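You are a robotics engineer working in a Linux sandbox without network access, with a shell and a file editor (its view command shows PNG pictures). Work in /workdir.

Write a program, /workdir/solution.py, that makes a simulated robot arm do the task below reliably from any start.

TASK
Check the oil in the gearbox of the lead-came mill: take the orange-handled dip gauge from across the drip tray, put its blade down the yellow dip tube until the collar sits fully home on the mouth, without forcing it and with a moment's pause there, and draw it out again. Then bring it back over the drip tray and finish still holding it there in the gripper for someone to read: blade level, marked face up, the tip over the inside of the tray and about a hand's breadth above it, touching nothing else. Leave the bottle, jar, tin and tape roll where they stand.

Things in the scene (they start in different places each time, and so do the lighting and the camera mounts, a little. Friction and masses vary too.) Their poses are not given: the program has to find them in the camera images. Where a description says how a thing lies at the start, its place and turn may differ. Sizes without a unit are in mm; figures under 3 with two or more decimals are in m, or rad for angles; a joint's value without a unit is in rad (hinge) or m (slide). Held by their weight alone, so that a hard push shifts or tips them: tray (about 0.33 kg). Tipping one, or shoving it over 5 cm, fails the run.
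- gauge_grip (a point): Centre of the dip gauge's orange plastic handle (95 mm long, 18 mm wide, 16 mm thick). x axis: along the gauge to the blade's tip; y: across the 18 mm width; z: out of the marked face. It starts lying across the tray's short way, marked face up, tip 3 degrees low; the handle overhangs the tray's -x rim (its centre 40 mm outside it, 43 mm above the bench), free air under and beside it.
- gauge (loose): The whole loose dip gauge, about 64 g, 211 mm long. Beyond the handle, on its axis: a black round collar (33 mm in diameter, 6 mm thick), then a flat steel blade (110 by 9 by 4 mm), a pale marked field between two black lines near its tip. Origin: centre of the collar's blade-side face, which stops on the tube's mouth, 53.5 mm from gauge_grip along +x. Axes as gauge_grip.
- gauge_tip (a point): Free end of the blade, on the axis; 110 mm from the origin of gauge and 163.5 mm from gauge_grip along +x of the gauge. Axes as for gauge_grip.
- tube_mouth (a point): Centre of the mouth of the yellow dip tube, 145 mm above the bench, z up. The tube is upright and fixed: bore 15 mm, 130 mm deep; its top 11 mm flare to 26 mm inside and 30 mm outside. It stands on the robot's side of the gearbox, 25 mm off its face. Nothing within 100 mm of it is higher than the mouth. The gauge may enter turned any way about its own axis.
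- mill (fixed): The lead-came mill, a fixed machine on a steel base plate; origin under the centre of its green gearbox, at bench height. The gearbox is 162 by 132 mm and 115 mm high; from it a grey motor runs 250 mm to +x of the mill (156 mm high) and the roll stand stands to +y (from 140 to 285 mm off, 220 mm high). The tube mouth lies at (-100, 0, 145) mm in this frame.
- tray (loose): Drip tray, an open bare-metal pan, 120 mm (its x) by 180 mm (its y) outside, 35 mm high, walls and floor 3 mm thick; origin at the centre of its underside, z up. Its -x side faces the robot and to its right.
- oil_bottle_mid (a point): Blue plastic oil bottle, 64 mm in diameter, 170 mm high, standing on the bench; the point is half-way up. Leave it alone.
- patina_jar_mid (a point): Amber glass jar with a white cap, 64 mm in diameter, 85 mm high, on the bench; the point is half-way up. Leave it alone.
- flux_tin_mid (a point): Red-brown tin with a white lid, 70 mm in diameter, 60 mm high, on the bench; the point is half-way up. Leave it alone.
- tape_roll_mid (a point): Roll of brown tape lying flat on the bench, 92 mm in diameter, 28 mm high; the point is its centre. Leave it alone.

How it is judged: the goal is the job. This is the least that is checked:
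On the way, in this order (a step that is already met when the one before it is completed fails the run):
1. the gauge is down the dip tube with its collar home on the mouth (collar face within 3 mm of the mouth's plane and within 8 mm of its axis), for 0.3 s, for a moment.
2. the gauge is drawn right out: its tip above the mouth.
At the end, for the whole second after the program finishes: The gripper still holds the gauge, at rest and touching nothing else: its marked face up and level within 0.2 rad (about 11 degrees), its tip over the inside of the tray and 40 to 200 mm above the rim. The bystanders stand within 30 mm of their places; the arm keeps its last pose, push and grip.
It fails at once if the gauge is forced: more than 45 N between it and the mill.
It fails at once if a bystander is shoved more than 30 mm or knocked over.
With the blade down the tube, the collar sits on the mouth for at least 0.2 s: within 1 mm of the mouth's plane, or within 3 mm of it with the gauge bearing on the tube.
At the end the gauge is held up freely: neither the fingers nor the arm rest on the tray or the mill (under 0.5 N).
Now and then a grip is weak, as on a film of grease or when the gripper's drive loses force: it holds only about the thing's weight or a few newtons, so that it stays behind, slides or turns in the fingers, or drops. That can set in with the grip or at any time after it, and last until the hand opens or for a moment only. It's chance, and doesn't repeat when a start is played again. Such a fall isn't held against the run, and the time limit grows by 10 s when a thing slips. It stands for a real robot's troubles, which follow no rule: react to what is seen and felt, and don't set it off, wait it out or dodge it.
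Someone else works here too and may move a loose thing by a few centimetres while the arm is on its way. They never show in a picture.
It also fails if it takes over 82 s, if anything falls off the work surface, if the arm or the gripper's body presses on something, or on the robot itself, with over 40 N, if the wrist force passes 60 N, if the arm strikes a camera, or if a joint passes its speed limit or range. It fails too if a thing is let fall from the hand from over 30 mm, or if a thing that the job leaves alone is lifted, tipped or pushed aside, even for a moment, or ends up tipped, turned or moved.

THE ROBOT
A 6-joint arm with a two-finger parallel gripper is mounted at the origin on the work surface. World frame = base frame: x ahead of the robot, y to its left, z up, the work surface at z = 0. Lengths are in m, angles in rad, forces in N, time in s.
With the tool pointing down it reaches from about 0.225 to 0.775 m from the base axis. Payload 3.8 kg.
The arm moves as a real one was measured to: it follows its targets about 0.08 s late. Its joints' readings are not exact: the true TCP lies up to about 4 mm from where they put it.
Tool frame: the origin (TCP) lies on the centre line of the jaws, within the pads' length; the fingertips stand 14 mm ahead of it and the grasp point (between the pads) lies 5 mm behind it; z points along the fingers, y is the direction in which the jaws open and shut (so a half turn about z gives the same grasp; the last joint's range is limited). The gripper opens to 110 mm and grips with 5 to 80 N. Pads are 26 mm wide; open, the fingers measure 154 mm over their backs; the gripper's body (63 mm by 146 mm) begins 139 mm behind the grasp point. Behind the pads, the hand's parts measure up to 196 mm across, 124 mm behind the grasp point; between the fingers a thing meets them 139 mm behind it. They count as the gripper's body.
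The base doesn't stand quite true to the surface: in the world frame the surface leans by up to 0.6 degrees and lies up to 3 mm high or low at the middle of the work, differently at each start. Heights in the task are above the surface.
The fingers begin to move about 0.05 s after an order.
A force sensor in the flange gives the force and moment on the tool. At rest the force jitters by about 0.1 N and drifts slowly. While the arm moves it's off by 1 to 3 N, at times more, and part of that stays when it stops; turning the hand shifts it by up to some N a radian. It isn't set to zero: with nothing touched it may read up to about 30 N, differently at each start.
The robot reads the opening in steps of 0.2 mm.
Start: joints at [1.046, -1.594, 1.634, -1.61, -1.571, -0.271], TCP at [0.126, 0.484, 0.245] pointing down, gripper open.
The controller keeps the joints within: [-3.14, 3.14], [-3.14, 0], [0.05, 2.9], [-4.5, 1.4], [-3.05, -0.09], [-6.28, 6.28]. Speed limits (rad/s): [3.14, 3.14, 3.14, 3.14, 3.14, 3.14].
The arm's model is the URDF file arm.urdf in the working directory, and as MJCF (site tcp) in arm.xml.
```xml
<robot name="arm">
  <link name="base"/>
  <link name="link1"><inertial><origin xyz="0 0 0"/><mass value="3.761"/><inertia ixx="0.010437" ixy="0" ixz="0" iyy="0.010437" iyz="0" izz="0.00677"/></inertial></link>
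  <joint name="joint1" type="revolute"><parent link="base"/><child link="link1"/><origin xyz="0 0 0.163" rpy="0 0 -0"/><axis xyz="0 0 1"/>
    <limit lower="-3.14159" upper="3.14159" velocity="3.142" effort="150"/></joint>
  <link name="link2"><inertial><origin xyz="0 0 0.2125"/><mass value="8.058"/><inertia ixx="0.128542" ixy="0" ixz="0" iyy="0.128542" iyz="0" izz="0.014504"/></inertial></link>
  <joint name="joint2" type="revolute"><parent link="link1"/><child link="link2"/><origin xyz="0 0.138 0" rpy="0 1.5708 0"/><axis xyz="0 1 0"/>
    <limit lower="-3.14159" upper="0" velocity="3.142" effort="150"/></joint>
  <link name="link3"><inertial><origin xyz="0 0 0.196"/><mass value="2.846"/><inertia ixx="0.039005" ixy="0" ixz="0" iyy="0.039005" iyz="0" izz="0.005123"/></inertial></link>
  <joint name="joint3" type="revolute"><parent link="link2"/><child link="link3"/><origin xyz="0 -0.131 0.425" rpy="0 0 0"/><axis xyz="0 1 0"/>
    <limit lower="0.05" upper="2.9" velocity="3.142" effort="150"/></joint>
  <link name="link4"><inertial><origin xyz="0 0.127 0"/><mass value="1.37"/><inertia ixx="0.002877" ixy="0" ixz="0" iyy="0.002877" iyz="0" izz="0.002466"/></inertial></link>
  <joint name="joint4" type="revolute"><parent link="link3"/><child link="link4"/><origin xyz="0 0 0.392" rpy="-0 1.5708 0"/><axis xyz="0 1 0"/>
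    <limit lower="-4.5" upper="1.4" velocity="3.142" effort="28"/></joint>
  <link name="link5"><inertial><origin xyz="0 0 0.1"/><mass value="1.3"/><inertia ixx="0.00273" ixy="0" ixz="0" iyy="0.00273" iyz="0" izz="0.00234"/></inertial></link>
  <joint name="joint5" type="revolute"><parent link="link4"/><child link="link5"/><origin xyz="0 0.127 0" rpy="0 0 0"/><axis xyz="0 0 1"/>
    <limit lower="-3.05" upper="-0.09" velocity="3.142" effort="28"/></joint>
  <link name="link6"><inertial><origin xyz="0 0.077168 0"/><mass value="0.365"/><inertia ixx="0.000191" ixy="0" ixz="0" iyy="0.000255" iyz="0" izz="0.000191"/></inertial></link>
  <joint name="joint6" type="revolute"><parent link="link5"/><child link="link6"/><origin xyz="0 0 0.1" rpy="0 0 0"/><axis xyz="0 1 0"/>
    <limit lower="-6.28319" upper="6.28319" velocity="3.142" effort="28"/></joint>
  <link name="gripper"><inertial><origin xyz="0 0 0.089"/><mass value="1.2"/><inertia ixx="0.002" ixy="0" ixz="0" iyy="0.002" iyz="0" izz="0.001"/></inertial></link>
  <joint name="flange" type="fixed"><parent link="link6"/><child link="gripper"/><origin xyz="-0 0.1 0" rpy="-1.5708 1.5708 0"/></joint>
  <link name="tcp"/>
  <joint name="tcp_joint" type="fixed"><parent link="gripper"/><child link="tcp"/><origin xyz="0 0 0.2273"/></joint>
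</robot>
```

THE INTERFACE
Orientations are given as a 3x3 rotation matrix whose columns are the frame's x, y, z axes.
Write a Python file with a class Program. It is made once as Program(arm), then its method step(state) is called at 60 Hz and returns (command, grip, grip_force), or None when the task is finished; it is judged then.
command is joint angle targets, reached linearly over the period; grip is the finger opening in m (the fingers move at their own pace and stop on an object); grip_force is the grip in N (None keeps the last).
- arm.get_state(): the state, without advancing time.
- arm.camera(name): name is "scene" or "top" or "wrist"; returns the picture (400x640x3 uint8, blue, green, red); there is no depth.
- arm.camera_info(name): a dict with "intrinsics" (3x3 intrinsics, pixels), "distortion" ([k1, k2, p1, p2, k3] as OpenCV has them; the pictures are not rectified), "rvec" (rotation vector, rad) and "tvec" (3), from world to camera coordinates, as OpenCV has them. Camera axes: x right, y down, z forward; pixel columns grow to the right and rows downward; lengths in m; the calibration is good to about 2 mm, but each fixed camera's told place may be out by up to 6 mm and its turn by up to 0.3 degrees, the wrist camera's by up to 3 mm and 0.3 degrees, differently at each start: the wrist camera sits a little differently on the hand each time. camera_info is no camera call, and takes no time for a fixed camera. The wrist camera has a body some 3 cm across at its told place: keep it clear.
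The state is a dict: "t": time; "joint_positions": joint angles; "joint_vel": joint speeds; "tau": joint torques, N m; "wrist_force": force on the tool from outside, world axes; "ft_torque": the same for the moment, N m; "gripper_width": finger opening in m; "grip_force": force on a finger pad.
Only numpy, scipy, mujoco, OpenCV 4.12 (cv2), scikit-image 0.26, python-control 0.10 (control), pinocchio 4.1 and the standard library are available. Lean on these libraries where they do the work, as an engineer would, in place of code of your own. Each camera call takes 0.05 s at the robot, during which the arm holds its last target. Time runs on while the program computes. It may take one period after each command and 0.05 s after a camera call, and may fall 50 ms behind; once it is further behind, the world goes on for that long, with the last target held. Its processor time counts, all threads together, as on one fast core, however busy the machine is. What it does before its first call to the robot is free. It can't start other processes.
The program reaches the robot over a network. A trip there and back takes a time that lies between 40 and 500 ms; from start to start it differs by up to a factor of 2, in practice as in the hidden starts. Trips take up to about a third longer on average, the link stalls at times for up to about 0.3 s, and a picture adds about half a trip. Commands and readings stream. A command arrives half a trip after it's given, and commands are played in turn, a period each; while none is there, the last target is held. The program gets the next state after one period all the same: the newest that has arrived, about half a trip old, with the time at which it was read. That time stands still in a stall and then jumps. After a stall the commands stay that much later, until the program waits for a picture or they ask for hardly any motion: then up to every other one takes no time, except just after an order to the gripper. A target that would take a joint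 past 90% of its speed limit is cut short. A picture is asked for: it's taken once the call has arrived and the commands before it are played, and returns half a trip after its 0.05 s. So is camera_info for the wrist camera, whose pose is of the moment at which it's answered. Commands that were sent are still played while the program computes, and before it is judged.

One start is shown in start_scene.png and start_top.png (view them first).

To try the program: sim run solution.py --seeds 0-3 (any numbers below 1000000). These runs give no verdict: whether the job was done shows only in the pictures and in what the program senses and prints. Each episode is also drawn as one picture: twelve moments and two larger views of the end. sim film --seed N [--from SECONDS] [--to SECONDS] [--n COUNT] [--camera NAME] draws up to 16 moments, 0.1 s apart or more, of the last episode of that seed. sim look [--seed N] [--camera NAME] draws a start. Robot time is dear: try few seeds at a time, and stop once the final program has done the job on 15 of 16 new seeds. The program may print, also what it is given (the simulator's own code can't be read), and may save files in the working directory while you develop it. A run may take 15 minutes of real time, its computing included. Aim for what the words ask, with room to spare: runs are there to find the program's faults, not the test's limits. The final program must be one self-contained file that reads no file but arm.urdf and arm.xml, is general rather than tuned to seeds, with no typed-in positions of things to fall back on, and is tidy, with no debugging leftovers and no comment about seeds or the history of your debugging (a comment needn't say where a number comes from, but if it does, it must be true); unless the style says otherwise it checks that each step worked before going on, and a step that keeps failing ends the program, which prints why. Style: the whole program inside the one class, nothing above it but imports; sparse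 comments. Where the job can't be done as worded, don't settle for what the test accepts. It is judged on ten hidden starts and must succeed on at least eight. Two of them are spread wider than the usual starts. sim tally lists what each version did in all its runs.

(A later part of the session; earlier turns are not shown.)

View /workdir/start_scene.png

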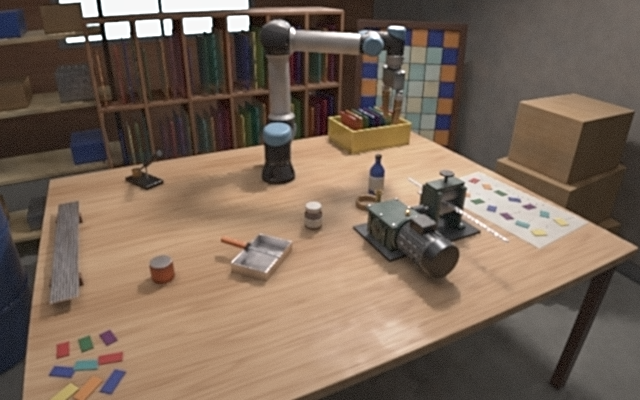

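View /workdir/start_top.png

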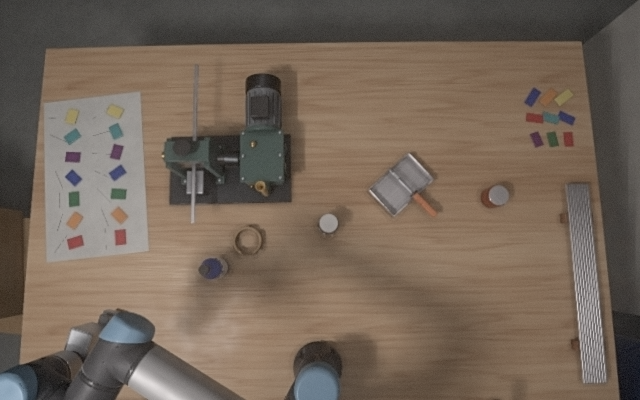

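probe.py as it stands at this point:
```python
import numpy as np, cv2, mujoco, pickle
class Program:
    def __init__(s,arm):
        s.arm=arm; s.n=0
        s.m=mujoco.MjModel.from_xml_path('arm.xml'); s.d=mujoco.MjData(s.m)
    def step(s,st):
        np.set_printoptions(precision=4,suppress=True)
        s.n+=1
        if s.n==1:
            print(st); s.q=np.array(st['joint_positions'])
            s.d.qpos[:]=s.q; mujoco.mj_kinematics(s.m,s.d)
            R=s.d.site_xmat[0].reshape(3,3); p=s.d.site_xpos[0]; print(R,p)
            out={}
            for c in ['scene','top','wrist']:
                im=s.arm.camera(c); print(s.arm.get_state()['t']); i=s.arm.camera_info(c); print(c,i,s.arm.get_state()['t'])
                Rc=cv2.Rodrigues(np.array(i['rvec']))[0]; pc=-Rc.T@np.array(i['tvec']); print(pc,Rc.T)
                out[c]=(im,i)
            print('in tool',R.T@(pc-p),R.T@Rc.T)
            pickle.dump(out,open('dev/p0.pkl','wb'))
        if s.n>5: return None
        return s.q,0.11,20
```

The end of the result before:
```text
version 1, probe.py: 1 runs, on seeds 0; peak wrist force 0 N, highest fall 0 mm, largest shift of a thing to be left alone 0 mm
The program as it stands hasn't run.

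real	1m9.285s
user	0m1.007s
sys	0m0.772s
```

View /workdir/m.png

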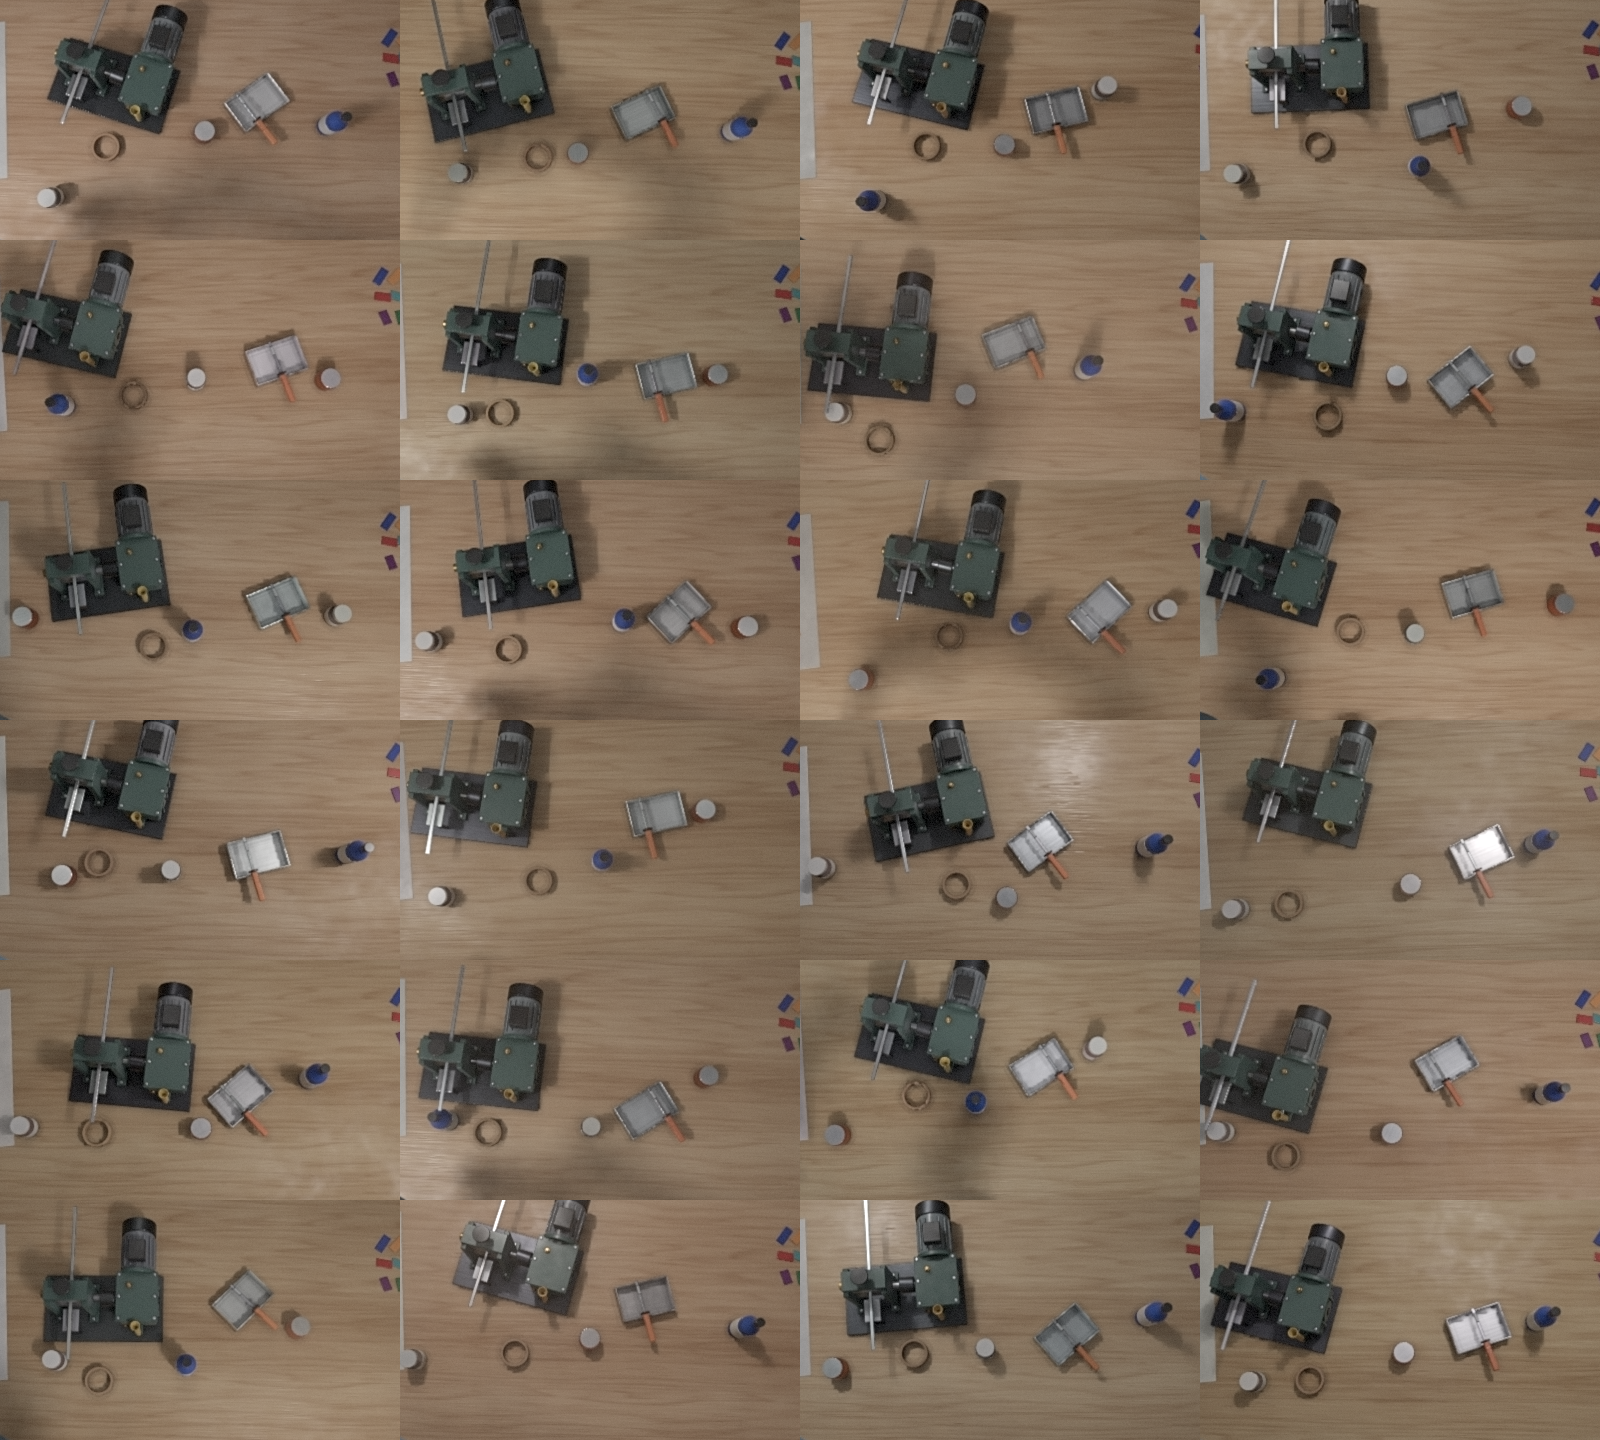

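```bash
cd /workdir; cat > dev/c.py <<'E'
import cv2,numpy as np
rows=[]
for i in [0,3,6,14,15,20,21,22]:
    im=cv2.imread(f'dev/top_{i}.png')[110:290,200:520]
    f=np.log(cv2.GaussianBlur(im.astype(np.float32),(0,0),0.8)+4)
    rg=f[...,2]-f[...,1]; gb=f[...,1]-f[...,0]
    print(i,np.median(rg),np.median(gb),rg.max(),gb.max())
    v=lambda a,lo,hi:cv2.applyColorMap(np.clip((a-lo)/(hi-lo)*255,0,255).astype(np.uint8),cv2.COLORMAP_TURBO)
    rows.append(np.hstack([im,v(rg-np.median(rg),-.5,.5),v(gb-np.median(gb),-.6,.6),v(gb-rg-np.median(gb-rg),-.6,.6)]))
cv2.imwrite('m.png',np.vstack(rows))
E
python dev/c.py
```

View /workdir/m.png

```text
0 0.17792106 0.1752665 0.37058687 0.82457566
3 0.15810156 0.20028949 0.46192408 0.5573368
6 0.17442107 0.1957376 0.3570776 0.4745977
14 0.14298725 0.1821034 0.41755724 0.94974613
15 0.12886357 0.17587376 0.31101084 0.6577542
20 0.15687227 0.20339608 0.6826439 0.87312174
21 0.18310118 0.18980074 0.6860652 0.5229912
22 0.13474154 0.1842792 0.38517046 0.7493458
```

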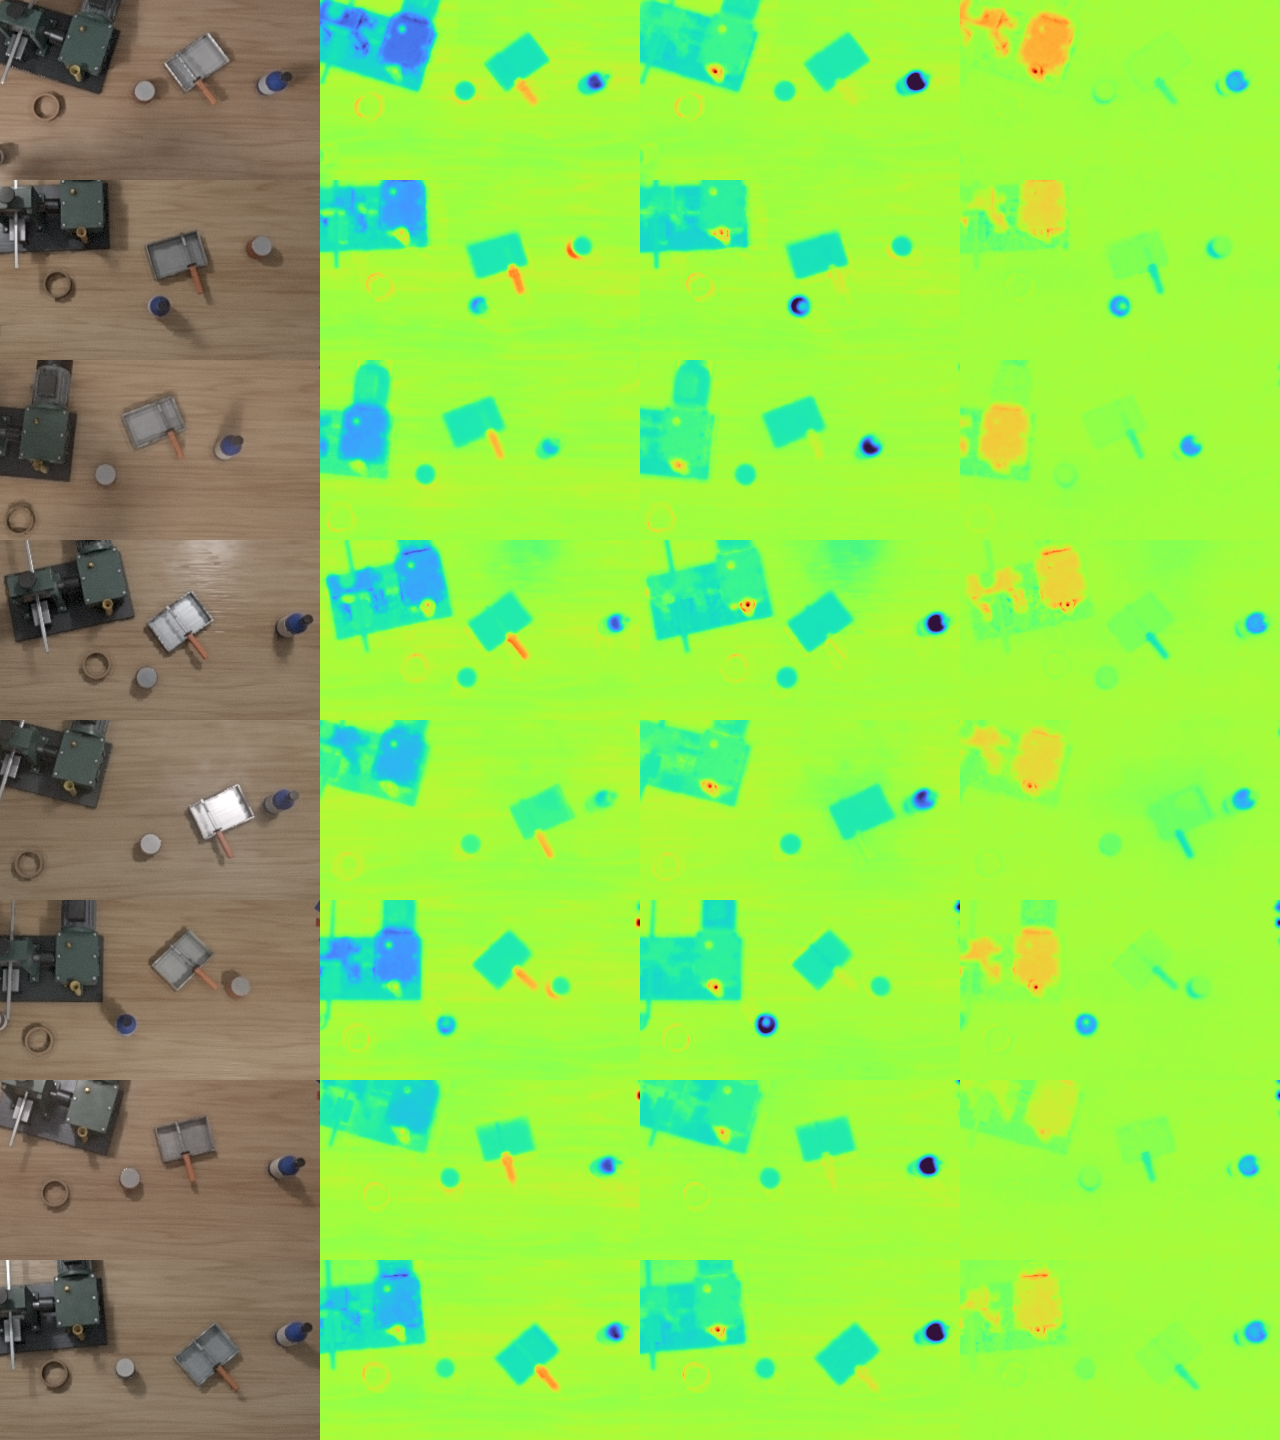

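```bash
cd /workdir; cat > dev/base.py <<'E'
import cv2
import mujoco
import numpy as np
from scipy.spatial.transform import Rotation as Rot
class Base:
    LO=np.array([-3.14,-3.14,0.05,-4.5,-3.05,-6.28]); HI=np.array([3.14,0,2.9,1.4,-0.09,6.28])
    def __init__(s,arm):
        s.arm=arm; s.m=mujoco.MjModel.from_xml_path('arm.xml'); s.d=mujoco.MjData(s.m); s.job=None
        s.grip=0.11; s.force=30
    def fk(s,q):
        s.d.qpos[:]=q; mujoco.mj_kinematics(s.m,s.d); T=np.eye(4); T[:3,:3]=s.d.site_xmat[0].reshape(3,3); T[:3,3]=s.d.site_xpos[0]; return T
    def ik(s,T,q):
        q=q.copy(); J=np.zeros((6,6))
        for _ in range(60):
            C=s.fk(q); e=np.r_[T[:3,3]-C[:3,3],Rot.from_matrix(T[:3,:3]@C[:3,:3].T).as_rotvec()]
            if np.abs(e).max()<1e-6: return q
            mujoco.mj_comPos(s.m,s.d); mujoco.mj_jacSite(s.m,s.d,J[:3],J[3:],0)
            dq=np.linalg.solve(J.T@J+1e-6*np.eye(6),J.T@e); q+=dq*min(1,0.4/np.abs(dq).max())
    def pose(s,p,x,z):
        T=np.eye(4); T[:3,0]=x; T[:3,2]=z; T[:3,1]=np.cross(z,x); T[:3,3]=p; return T
    def hold(s,a):
        # gauge in tool
        x=np.array([-np.sin(a),0,np.cos(a)]); z=np.array([-np.cos(a),0,-np.sin(a)])
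        return s.pose(np.array([0,0,-0.005])+0.048*x,x,z)
E
cat > dev/k.py <<'E'
import sys; sys.path.insert(0,'dev')
from base import *
np.set_printoptions(precision=2,suppress=True)
s=Base(None); q0=np.array([1.046,-1.594,1.634,-1.61,-1.571,-0.271])
for a in (45,55):
  H=s.hold(np.radians(a))
  for p,y in [((.5,-.25),.5),((.42,-.2),.2),((.42,-.35),.8),((.38,-.2),0.0)]:
    G=s.pose([*p,.04],[np.cos(y),np.sin(y),0],[0,0,1]); qq=q0.copy(); qq[0]=-.8; q=s.ik(G@np.linalg.inv(H),qq); print(a,'grasp',p,y,q)
  for p in [(.5,.15),(.45,.05),(.47,.27)]:
   for az in range(-180,-29,30):
    y=np.radians(az); G=s.pose([*p,.145],[0,0,-1],[np.cos(y),np.sin(y),0]); qq=np.array([-.3,-1.6,2,-2,-1.57,1.5]); print(a,p,az,s.ik(G@np.linalg.inv(H),qq))
E
python dev/k.py
```

```text
45 grasp (0.5, -0.25) 0.5 [-1.27 -1.38  2.22 -2.22 -0.81 -1.85]
45 grasp (0.42, -0.2) 0.2 [-1.51 -1.79  2.65 -2.29 -0.8  -1.77]
45 grasp (0.42, -0.35) 0.8 [-1.4  -1.15  1.78 -1.67 -0.96 -2.38]
45 grasp (0.38, -0.2) 0.0 [-1.73 -2.14  2.79 -2.07 -0.8  -1.79]
45 (0.5, 0.15) -180 [ 0.06 -1.84  2.44 -2.96 -1.61  3.18]
45 (0.5, 0.15) -150 [-0.34 -1.93  2.45 -2.67 -1.01  2.45]
45 (0.5, 0.15) -120 [-0.47 -1.79  2.21 -2.05 -0.79  1.64]
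45 (0.5, 0.15) -90 [-0.42 -1.51  1.85 -1.52 -0.87  1.  ]
45 (0.5, 0.15) -60 [-0.3  -1.24  1.46 -1.16 -1.07  0.58]
45 (0.5, 0.15) -30 [-0.14 -1.02  1.12 -0.92 -1.3   0.28]
45 (0.45, 0.05) -180 [-0.41 -2.2   2.6  -2.71 -1.29  2.85]
45 (0.45, 0.05) -150 [-0.79 -2.2   2.49 -2.11 -0.82  1.93]
45 (0.45, 0.05) -120 [-0.79 -1.88  2.19 -1.63 -0.82  1.21]
45 (0.45, 0.05) -90 [-0.66 -1.56  1.86 -1.32 -0.98  0.74]
45 (0.45, 0.05) -60 [-0.49 -1.31  1.54 -1.09 -1.19  0.42]
45 (0.45, 0.05) -30 [-0.31 -1.14  1.29 -0.95 -1.42  0.16]
45 (0.47, 0.27) -180 [ 0.46 -1.7   2.33 -2.93 -1.89  3.48]
45 (0.47, 0.27) -150 [ 0.08 -1.85  2.44 -2.89 -1.26  2.82]
45 (0.47, 0.27) -120 [-0.18 -1.81  2.31 -2.4  -0.84  2.04]
45 (0.47, 0.27) -90 [-0.2  -1.59  1.98 -1.76 -0.8   1.29]
45 (0.47, 0.27) -60 [-0.11 -1.31  1.58 -1.3  -0.96  0.77]
45 (0.47, 0.27) -30 [ 0.03 -1.06  1.19 -0.99 -1.19  0.41]
55 grasp (0.5, -0.25) 0.5 [-1.18 -1.42  2.18 -2.26 -0.96 -1.7 ]
55 grasp (0.42, -0.2) 0.2 [-1.35 -1.81  2.58 -2.36 -0.96 -1.55]
55 grasp (0.42, -0.35) 0.8 [-1.34 -1.22  1.82 -1.81 -1.07 -2.24]
55 grasp (0.38, -0.2) 0.0 [-1.51 -2.07  2.72 -2.26 -0.96 -1.49]
55 (0.5, 0.15) -180 [ 0.07 -1.77  2.58 -3.34 -1.63  3.18]
55 (0.5, 0.15) -150 [-0.45 -1.92  2.6  -2.93 -0.83  2.44]
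55 (0.5, 0.15) -120 [-0.57 -1.78  2.3  -2.01 -0.61  1.48]
55 (0.5, 0.15) -90 [-0.49 -1.45  1.85 -1.38 -0.76  0.82]
55 (0.5, 0.15) -60 [-0.34 -1.15  1.4  -1.   -1.01  0.46]
55 (0.5, 0.15) -30 [-0.16 -0.89  0.99 -0.74 -1.28  0.21]
55 (0.45, 0.05) -180 [-0.51 -2.24  2.76 -2.99 -1.16  2.83]
55 (0.45, 0.05) -150 [-0.96 -2.29  2.59 -2.   -0.62  1.72]
55 (0.45, 0.05) -120 [-0.89 -1.84  2.23 -1.49 -0.7   0.98]
55 (0.45, 0.05) -90 [-0.72 -1.47  1.84 -1.18 -0.9   0.58]
55 (0.45, 0.05) -60 [-0.52 -1.2   1.47 -0.95 -1.15  0.32]
55 (0.45, 0.05) -30 [-0.32 -1.01  1.18 -0.79 -1.4   0.12]
55 (0.47, 0.27) -180 [ 0.51 -1.61  2.43 -3.29 -1.98  3.45]
55 (0.47, 0.27) -150 [ 0.02 -1.8   2.58 -3.25 -1.16  2.83]
55 (0.47, 0.27) -120 [-0.28 -1.8   2.43 -2.53 -0.65  1.98]
55 (0.47, 0.27) -90 [-0.28 -1.56  2.02 -1.66 -0.66  1.11]
55 (0.47, 0.27) -60 [-0.16 -1.23  1.54 -1.15 -0.88  0.62]
55 (0.47, 0.27) -30 [ 0.01 -0.95  1.08 -0.82 -1.14  0.32]
```

```bash
cd /workdir; cat > dev/co.py <<'E'
import cv2,numpy as np,pickle
np.set_printoptions(precision=3,suppress=True)
info=pickle.load(open('dev/p0.pkl','rb'))['top'][1]
def back(px,z):
    n=cv2.undistortPoints(np.array(px,float).reshape(-1,1,2),info['intrinsics'],info['distortion']).reshape(-1,2)
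    R=cv2.Rodrigues(info['rvec'])[0]; c=-R.T@info['tvec']; d=np.c_[n,np.ones(len(n))]@R
    return c+d*((z-c[2])/d[:,2:])
for i in range(24):
    im=cv2.imread(f'dev/top_{i}.png'); f=np.log(cv2.GaussianBlur(im.astype(np.float32),(0,0),0.8)+4)
    rg=f[...,2]-f[...,1]; gb=f[...,1]-f[...,0]; rg-=np.median(rg[80:300,150:520]); gb-=np.median(gb[80:300,150:520])
    n,l,st,c=cv2.connectedComponentsWithStats((rg>0.09).astype(np.uint8)); o=[]
    for k in range(1,n):
        if st[k,4]>40 and 160<c[k,0]<510:
            p=back(np.argwhere(l==k)[:,::-1],.045)[:,:2]; w,v=np.linalg.eigh(np.cov(p.T)); a=np.arctan(v[1,1]/v[0,1])
            if w[1]>8*w[0]: o.append((p.mean(0),np.sqrt(12*w),round(a,2)))
    y=gb[60:300,160:400]; v,u=np.unravel_index(y.argmax(),y.shape)
    print(i,o,back([u+160,v+60],.13))
E
python dev/co.py
```

```text
0 [(array([0.468, 0.241]), array([0.023, 0.067]), np.float64(0.1))] [[0.568 0.112 0.13 ]]
1 [] [[0.595 0.144 0.13 ]]
2 [(array([ 0.499, -0.281]), array([0.032, 0.094]), np.float64(0.24))] [[0.577 0.094 0.13 ]]
3 [] [[0.624 0.096 0.13 ]]
4 [(array([ 0.469, -0.369]), array([0.028, 0.092]), np.float64(0.36))] [[0.548 0.264 0.13 ]]
5 [(array([ 0.406, -0.284]), array([0.028, 0.093]), np.float64(0.24))] [[0.518 0.117 0.13 ]]
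6 [(array([ 0.544, -0.204]), array([0.024, 0.091]), np.float64(0.39))] [[0.463 0.217 0.13 ]]
7 [(array([0.393, 0.165]), array([0.015, 0.053]), np.float64(-0.65))] [[0.518 0.144 0.13 ]]
8 [(array([ 1.219, -0.152]), array([0.033, 2.111]), np.float64(1.55)), (array([ 0.468, -0.383]), array([0.029, 0.086]), np.float64(0.46))] [[0.565 0.088 0.13 ]]
9 [] [[0.584 0.058 0.13 ]]
10 [] [[0.547 0.009 0.13 ]]
11 [(array([ 0.488, -0.344]), array([0.027, 0.091]), np.float64(0.32))] [[0.517 0.253 0.13 ]]
12 [(array([ 0.411, -0.272]), array([0.023, 0.089]), np.float64(0.27))] [[0.611 0.107 0.13 ]]
13 [] [[0.576 0.228 0.13 ]]
14 [(array([1.231, 0.014]), array([0.035, 2.44 ]), np.float64(-1.56)), (array([ 0.475, -0.273]), array([0.029, 0.093]), np.float64(0.67))] [[0.587 0.016 0.13 ]]
15 [(array([ 0.415, -0.359]), array([0.022, 0.083]), np.float64(0.46))] [[0.583 0.128 0.13 ]]
16 [(array([ 0.418, -0.266]), array([0.03 , 0.093]), np.float64(0.78))] [[0.498 0.023 0.13 ]]
17 [(array([ 0.404, -0.328]), array([0.029, 0.09 ]), np.float64(0.58))] [[0.496 0.189 0.13 ]]
18 [] [[0.593 0.083 0.13 ]]
19 [(array([ 0.518, -0.261]), array([0.024, 0.089]), np.float64(0.56))] [[0.432 0.279 0.13 ]]
20 [(array([ 0.565, -0.302]), array([0.028, 0.088]), np.float64(0.82))] [[0.518 0.108 0.13 ]]
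21 [(array([ 0.535, -0.247]), array([0.031, 0.094]), np.float64(0.25))] [[0.627 0.093 0.13 ]]
22 [(array([0.46 , 0.213]), array([0.02 , 0.066]), np.float64(-0.57)), (array([ 0.439, -0.366]), array([0.031, 0.092]), np.float64(0.72))] [[0.571 0.103 0.13 ]]
23 [] [[0.499 0.234 0.13 ]]
```

```bash
cd /workdir; cat dev/base.py > probe.py; cat >> probe.py <<'E'
import pickle
class Program(Base):
    def step(s,st):
        s.st=st
        if s.job is None:
            s.q=np.array(st['joint_positions']); s.job=s.run(); s.log=[]; s.shots=[]
        s.log.append((st,s.q.copy()))
        try: next(s.job)
        except StopIteration:
            pickle.dump((s.shots,s.log),open(f'dev/probe_{s.tag}.pkl','wb')); return None
        return s.q,s.grip,s.force
    def wait(s,t):
        for _ in range(int(t*60)): yield
    def movej(s,q,t):
        a=s.q.copy(); n=int(t*60)
        for i in range(1,n+1):
            u=i/n; s.q=a+(q-a)*u**3*(10-15*u+6*u*u); yield
    def movel(s,T,t):
        A=s.fk(s.q); w=Rot.from_matrix(T[:3,:3]@A[:3,:3].T).as_rotvec(); n=int(t*60)
        for i in range(1,n+1):
            u=i/n; u=u**3*(10-15*u+6*u*u); C=np.eye(4); C[:3,3]=A[:3,3]+u*(T[:3,3]-A[:3,3]); C[:3,:3]=Rot.from_rotvec(u*w).as_matrix()@A[:3,:3]
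            s.q=s.ik(C,s.q); yield
    def shot(s,name,cams=('wrist',)):
        yield from s.wait(.3)
        for c in cams:
            im=s.arm.camera(c); i=s.arm.camera_info(c); st=s.arm.get_state()
            s.shots.append((name,c,im,i,s.fk(s.q),s.fk(st['joint_positions']),st))
            if c=='wrist':
                C=np.eye(4); C[:3,:3]=cv2.Rodrigues(i['rvec'])[0]; C[:3,3]=i['tvec']
                print(name,round(st['t'],2),np.linalg.inv(C@s.fk(s.q))[:3,3]*1e3,(s.fk(st['joint_positions'])-s.fk(s.q))[:3,3]*1e3,st['wrist_force'],st['gripper_width'],st['grip_force'])
        s.im,s.info=im,i
    def back(s,px,z):
        info=s.info
        n=cv2.undistortPoints(np.array(px,float).reshape(-1,1,2),info['intrinsics'],info['distortion']).reshape(-1,2)
        R=cv2.Rodrigues(info['rvec'])[0]; c=-R.T@info['tvec']; d=np.c_[n,np.ones(len(n))]@R
        return c+d*((z-c[2])/d[:,2:])
    def run(s):
        np.set_printoptions(precision=3,suppress=True)
        yield from s.shot('start',('wrist','scene','top'))
        f=np.log(cv2.GaussianBlur(s.im.astype(np.float32),(0,0),0.8)+4)
        rg=f[...,2]-f[...,1]; gb=f[...,1]-f[...,0]; rg-=np.median(rg[80:300,150:520]); gb-=np.median(gb[80:300,150:520])
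        for th in (.1,.13,.16):
          n,l,st,c=cv2.connectedComponentsWithStats((rg>th).astype(np.uint8))
          for k in range(1,n):
            if st[k,4]>40 and 330<c[k,0]<510:
                p=s.back(np.argwhere(l==k)[:,::-1],.045)[:,:2]; w,v=np.linalg.eigh(np.cov(p.T))
                if w[1]>8*w[0] and .08<np.sqrt(12*w[1])<.11: h=p.mean(0); y=np.arctan(v[1,1]/v[0,1])
        yy=gb[60:300,160:400]; v,u=np.unravel_index(yy.argmax(),yy.shape); m=s.back([u+160,v+60],.145)[0]
        s.tag=int(h[0]*1000); print(h,y,m,s.tag)
        H=s.hold(np.radians(58)); Hi=np.linalg.inv(H)
        x=np.array([np.cos(y)*.9986,np.sin(y)*.9986,-.052]); G=s.pose(np.r_[h,.043]+.0535*x,x,np.cross(x,[-np.sin(y),np.cos(y),0]))
        T=G@Hi
        def up(T,d,b=0):
            T=T.copy(); T[2,3]+=d; T[:3,3]-=b*T[:3,2]; return T
        qq=s.q.copy(); qq[0]=-1;qq[5]=-1.5
        s.grip=.06
        yield from s.movej(s.ik(up(T,.2),qq),2.5)
        yield from s.shot('high')
        yield from s.movel(up(T,0,.07),1.5)
        yield from s.shot('pre')
        yield from s.movel(T,1.2)
        yield from s.shot('at')
        s.grip=0; yield from s.wait(1)
        yield from s.shot('closed')
        yield from s.movel(up(T,.1),1.2)
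        yield from s.shot('lift',('wrist','top','scene'))
        yield from s.movel(up(T,.3),1.2)
        y=np.radians(-120); G=s.pose(m+[0,0,.11],[0,0,-1],[np.cos(y),np.sin(y),0]); T=G@Hi
        yield from s.movej(s.ik(up(T,.1),np.array([-.3,-1.6,2,-2,-1.57,1.5])),3)
        yield from s.shot('over',('wrist','top','scene'))
        yield from s.movel(up(T,.015),1.2)
        yield from s.shot('near',('wrist','top','scene'))
E
sim run probe.py --seeds 2-3; ls dev/*.pkl
```

```text
seed 2: ran (20.64 s)
  peaks (forces smoothed over 0.04 s; joint_speed as a share of its limit): {'wrist_N': 1.56, 'joint_speed': 0.53}
  printed:
    start 0.56 [ -83.01    11.788 -206.96 ] [-0.     0.003  0.006] [ -0.52   -6.213 -23.5  ] 0.10995300000000001 0.0
    [ 0.488 -0.248] 0.24555751036997042 [0.566 0.115 0.145] 488
    high 4.06 [ -83.011   11.788 -206.959] [-0.001 -0.002  0.003] [ -2.897  -7.443 -23.415] 0.060021000000000005 0.0
    pre 6.17 [ -83.012   11.788 -206.959] [-0.007  0.005 -0.01 ] [ -3.022  -7.637 -23.503] 0.060021000000000005 0.0
    at 7.96 [ -83.012   11.788 -206.959] [-0.003  0.001  0.002] [ -3.212  -7.602 -23.718] 0.060021000000000005 0.0
    closed 9.56 [ -83.015   11.791 -206.961] [ 0.     0.013 -0.004] [ -3.335  -7.731 -23.68 ] 0.017955000000000002 1.3577219098806381
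    lift 11.36 [ -83.012   11.788 -206.959] [ 0.002 -0.003 -0.004] [ -3.23   -8.006 -24.115] 0.000513 0.0
    over 16.56 [ -83.009   11.788 -206.958] [-0.004 -0.007 -0.013] [ -5.179  -4.395 -23.275] 0.000513 0.0
    near 18.77 [ -83.009   11.788 -206.958] [ 0.005 -0.01   0.012] [ -4.955  -4.178 -23.068] 0.000513 0.0
seed 3: ran (21.02 s, 0.13 s of it while the program computed)
  peaks (forces smoothed over 0.04 s; joint_speed as a share of its limit): {'wrist_N': 2.02, 'joint_speed': 0.56}
  printed:
    start 0.58 [ -83.006   11.784 -206.97 ] [0.009 0.005 0.013] [ 7.403 -0.197  0.664] 0.10995300000000001 0.0
    [ 0.475 -0.275] 0.36232530318717204 [0.599 0.09  0.145] 475
    high 4.15 [ -83.007   11.785 -206.97 ] [ 0.005 -0.001  0.007] [ 7.95  -1.921  0.884] 0.060021000000000005 0.0
    pre 6.28 [ -83.007   11.784 -206.97 ] [-0.003 -0.004 -0.005] [ 8.43  -2.055  1.267] 0.060021000000000005 0.0
    at 8.12 [ -83.007   11.784 -206.97 ] [-0.009  0.01  -0.013] [ 8.088 -2.263  1.287] 0.060021000000000005 0.0
    closed 9.76 [ -83.013   11.784 -206.975] [ 0.005 -0.008  0.013] [ 8.041 -1.964  1.508] 0.015903 29.999944804894767
    lift 11.59 [ -82.962   11.788 -206.906] [-0.051  0.019 -0.079] [ 7.935 -2.188  0.02 ] 0.015903 29.99988893907357
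    over 16.85 [ -83.075   11.781 -206.951] [-0.018 -0.022 -0.092] [ 4.927 -2.396 -1.929] 0.015903 29.99996977750925
    near 19.1 [ -83.074   11.772 -206.951] [-0.034 -0.018 -0.094] [ 5.206 -1.849 -1.811] 0.015903 29.9998953337672
seed 2 drawn, picture: /workdir/pics/film_3_2.png
seed 3 drawn, picture: /workdir/pics/film_3_3.png
2 run
dev/p0.pkl
dev/probe_475.pkl
dev/probe_488.pkl
```

```bash
cd /workdir; python -c "
import pickle,cv2,numpy as np
for t in (475,488):
    sh,log=pickle.load(open(f'dev/probe_{t}.pkl','rb'))
    w=[x[2] for x in sh if x[1]=='wrist'][1:]+[sh[-1][2]]
    cv2.imwrite(f'm{t}.png',np.vstack([np.hstack(w[i:i+2]) for i in range(0,8,2)]))
    for st,q in log[440:640:4]: print(t,round(st['t'],2),round(st['gripper_width'],4),round(st['grip_force'],2),end=' | ')
"
```

View /workdir/m475.png

View /workdir/m488.png

View /workdir/pics/film_3_3.png

```text
475 9.06 0.0159 30.0 | 475 9.12 0.0159 30.0 | 475 9.18 0.0159 30.0 | 475 9.25 0.0159 30.0 | 475 9.32 0.0159 30.0 | 475 9.39 0.0159 30.0 | 475 9.8 0.0159 30.0 | 475 9.87 0.0159 30.0 | 475 9.93 0.0159 30.0 | 475 10.0 0.0159 30.0 | 475 10.07 0.0159 30.0 | 475 10.13 0.0159 30.0 | 475 10.2 0.0159 30.0 | 475 10.27 0.0159 30.0 | 475 10.32 0.0159 30.0 | 475 10.4 0.0159 30.0 | 475 10.47 0.0159 30.0 | 475 10.53 0.0159 30.0 | 475 10.6 0.0159 30.0 | 475 10.67 0.0159 30.0 | 475 10.72 0.0159 30.0 | 475 10.79 0.0159 30.0 | 475 10.86 0.0159 30.0 | 475 10.93 0.0159 30.0 | 475 11.0 0.0159 30.0 | 475 11.07 0.0159 30.0 | 475 11.13 0.0159 30.0 | 475 11.2 0.0159 30.0 | 475 11.27 0.0159 30.0 | 475 12.09 0.0159 30.0 | 475 12.16 0.0159 30.0 | 475 12.22 0.0159 30.0 | 475 12.29 0.0159 30.0 | 475 12.36 0.0159 30.0 | 475 12.43 0.0159 30.0 | 475 12.49 0.0159 30.0 | 475 12.56 0.0159 30.0 | 475 12.62 0.0159 30.0 | 475 12.69 0.0159 30.0 | 475 12.76 0.0159 30.0 | 475 12.82 0.0159 30.0 | 475 12.89 0.0159 30.0 | 475 12.96 0.0159 30.0 | 475 13.02 0.0159 30.0 | 475 13.09 0.0159 30.0 | 475 13.16 0.0159 30.0 | 475 13.22 0.0159 30.0 |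 475 13.29 0.0159 30.0 | 475 13.36 0.0159 30.0 | 475 13.43 0.0159 30.0 | 488 8.89 0.018 1.36 | 488 8.96 0.018 1.36 | 488 9.03 0.018 1.36 | 488 9.09 0.018 1.36 | 488 9.16 0.018 1.36 | 488 9.22 0.018 1.36 | 488 9.59 0.018 1.36 | 488 9.66 0.018 1.36 | 488 9.72 0.018 1.36 | 488 9.79 0.018 1.36 | 488 9.86 0.018 1.36 | 488 9.93 0.018 1.36 | 488 10.0 0.0178 1.36 | 488 10.06 0.0178 1.36 | 488 10.13 0.0174 1.34 | 488 10.19 0.0144 0.99 | 488 10.26 0.0036 0.0 | 488 10.32 0.0009 0.0 | 488 10.39 0.0005 0.0 | 488 10.46 0.0005 0.0 | 488 10.53 0.0005 0.0 | 488 10.59 0.0005 0.0 | 488 10.66 0.0005 0.0 | 488 10.72 0.0005 0.0 | 488 10.8 0.0005 0.0 | 488 10.86 0.0005 0.0 | 488 10.93 0.0005 0.0 | 488 10.99 0.0005 0.0 | 488 11.06 0.0005 0.0 | 488 11.82 0.0005 0.0 | 488 11.89 0.0005 0.0 | 488 11.95 0.0005 0.0 | 488 12.02 0.0005 0.0 | 488 12.08 0.0005 0.0 | 488 12.15 0.0005 0.0 | 488 12.22 0.0005 0.0 | 488 12.28 0.0005 0.0 | 488 12.35 0.0005 0.0 | 488 12.42 0.0005 0.0 | 488 12.48 0.0005 0.0 | 488 12.56 0.0005 0.0 | 488 12.62 0.0005 0.0 | 488 12.68 0.0005 0.0 | 488 12.75 0.0005 0.0 | 488 12.82 0.0005 0.0 | 488 12.88 0.0005 0.0 | 488 12.95 0.0005 0.0 | 488 13.02 0.0005 0.0 | 488 13.08 0.0005 0.0 | 488 13.15 0.0005 0.0 |
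```

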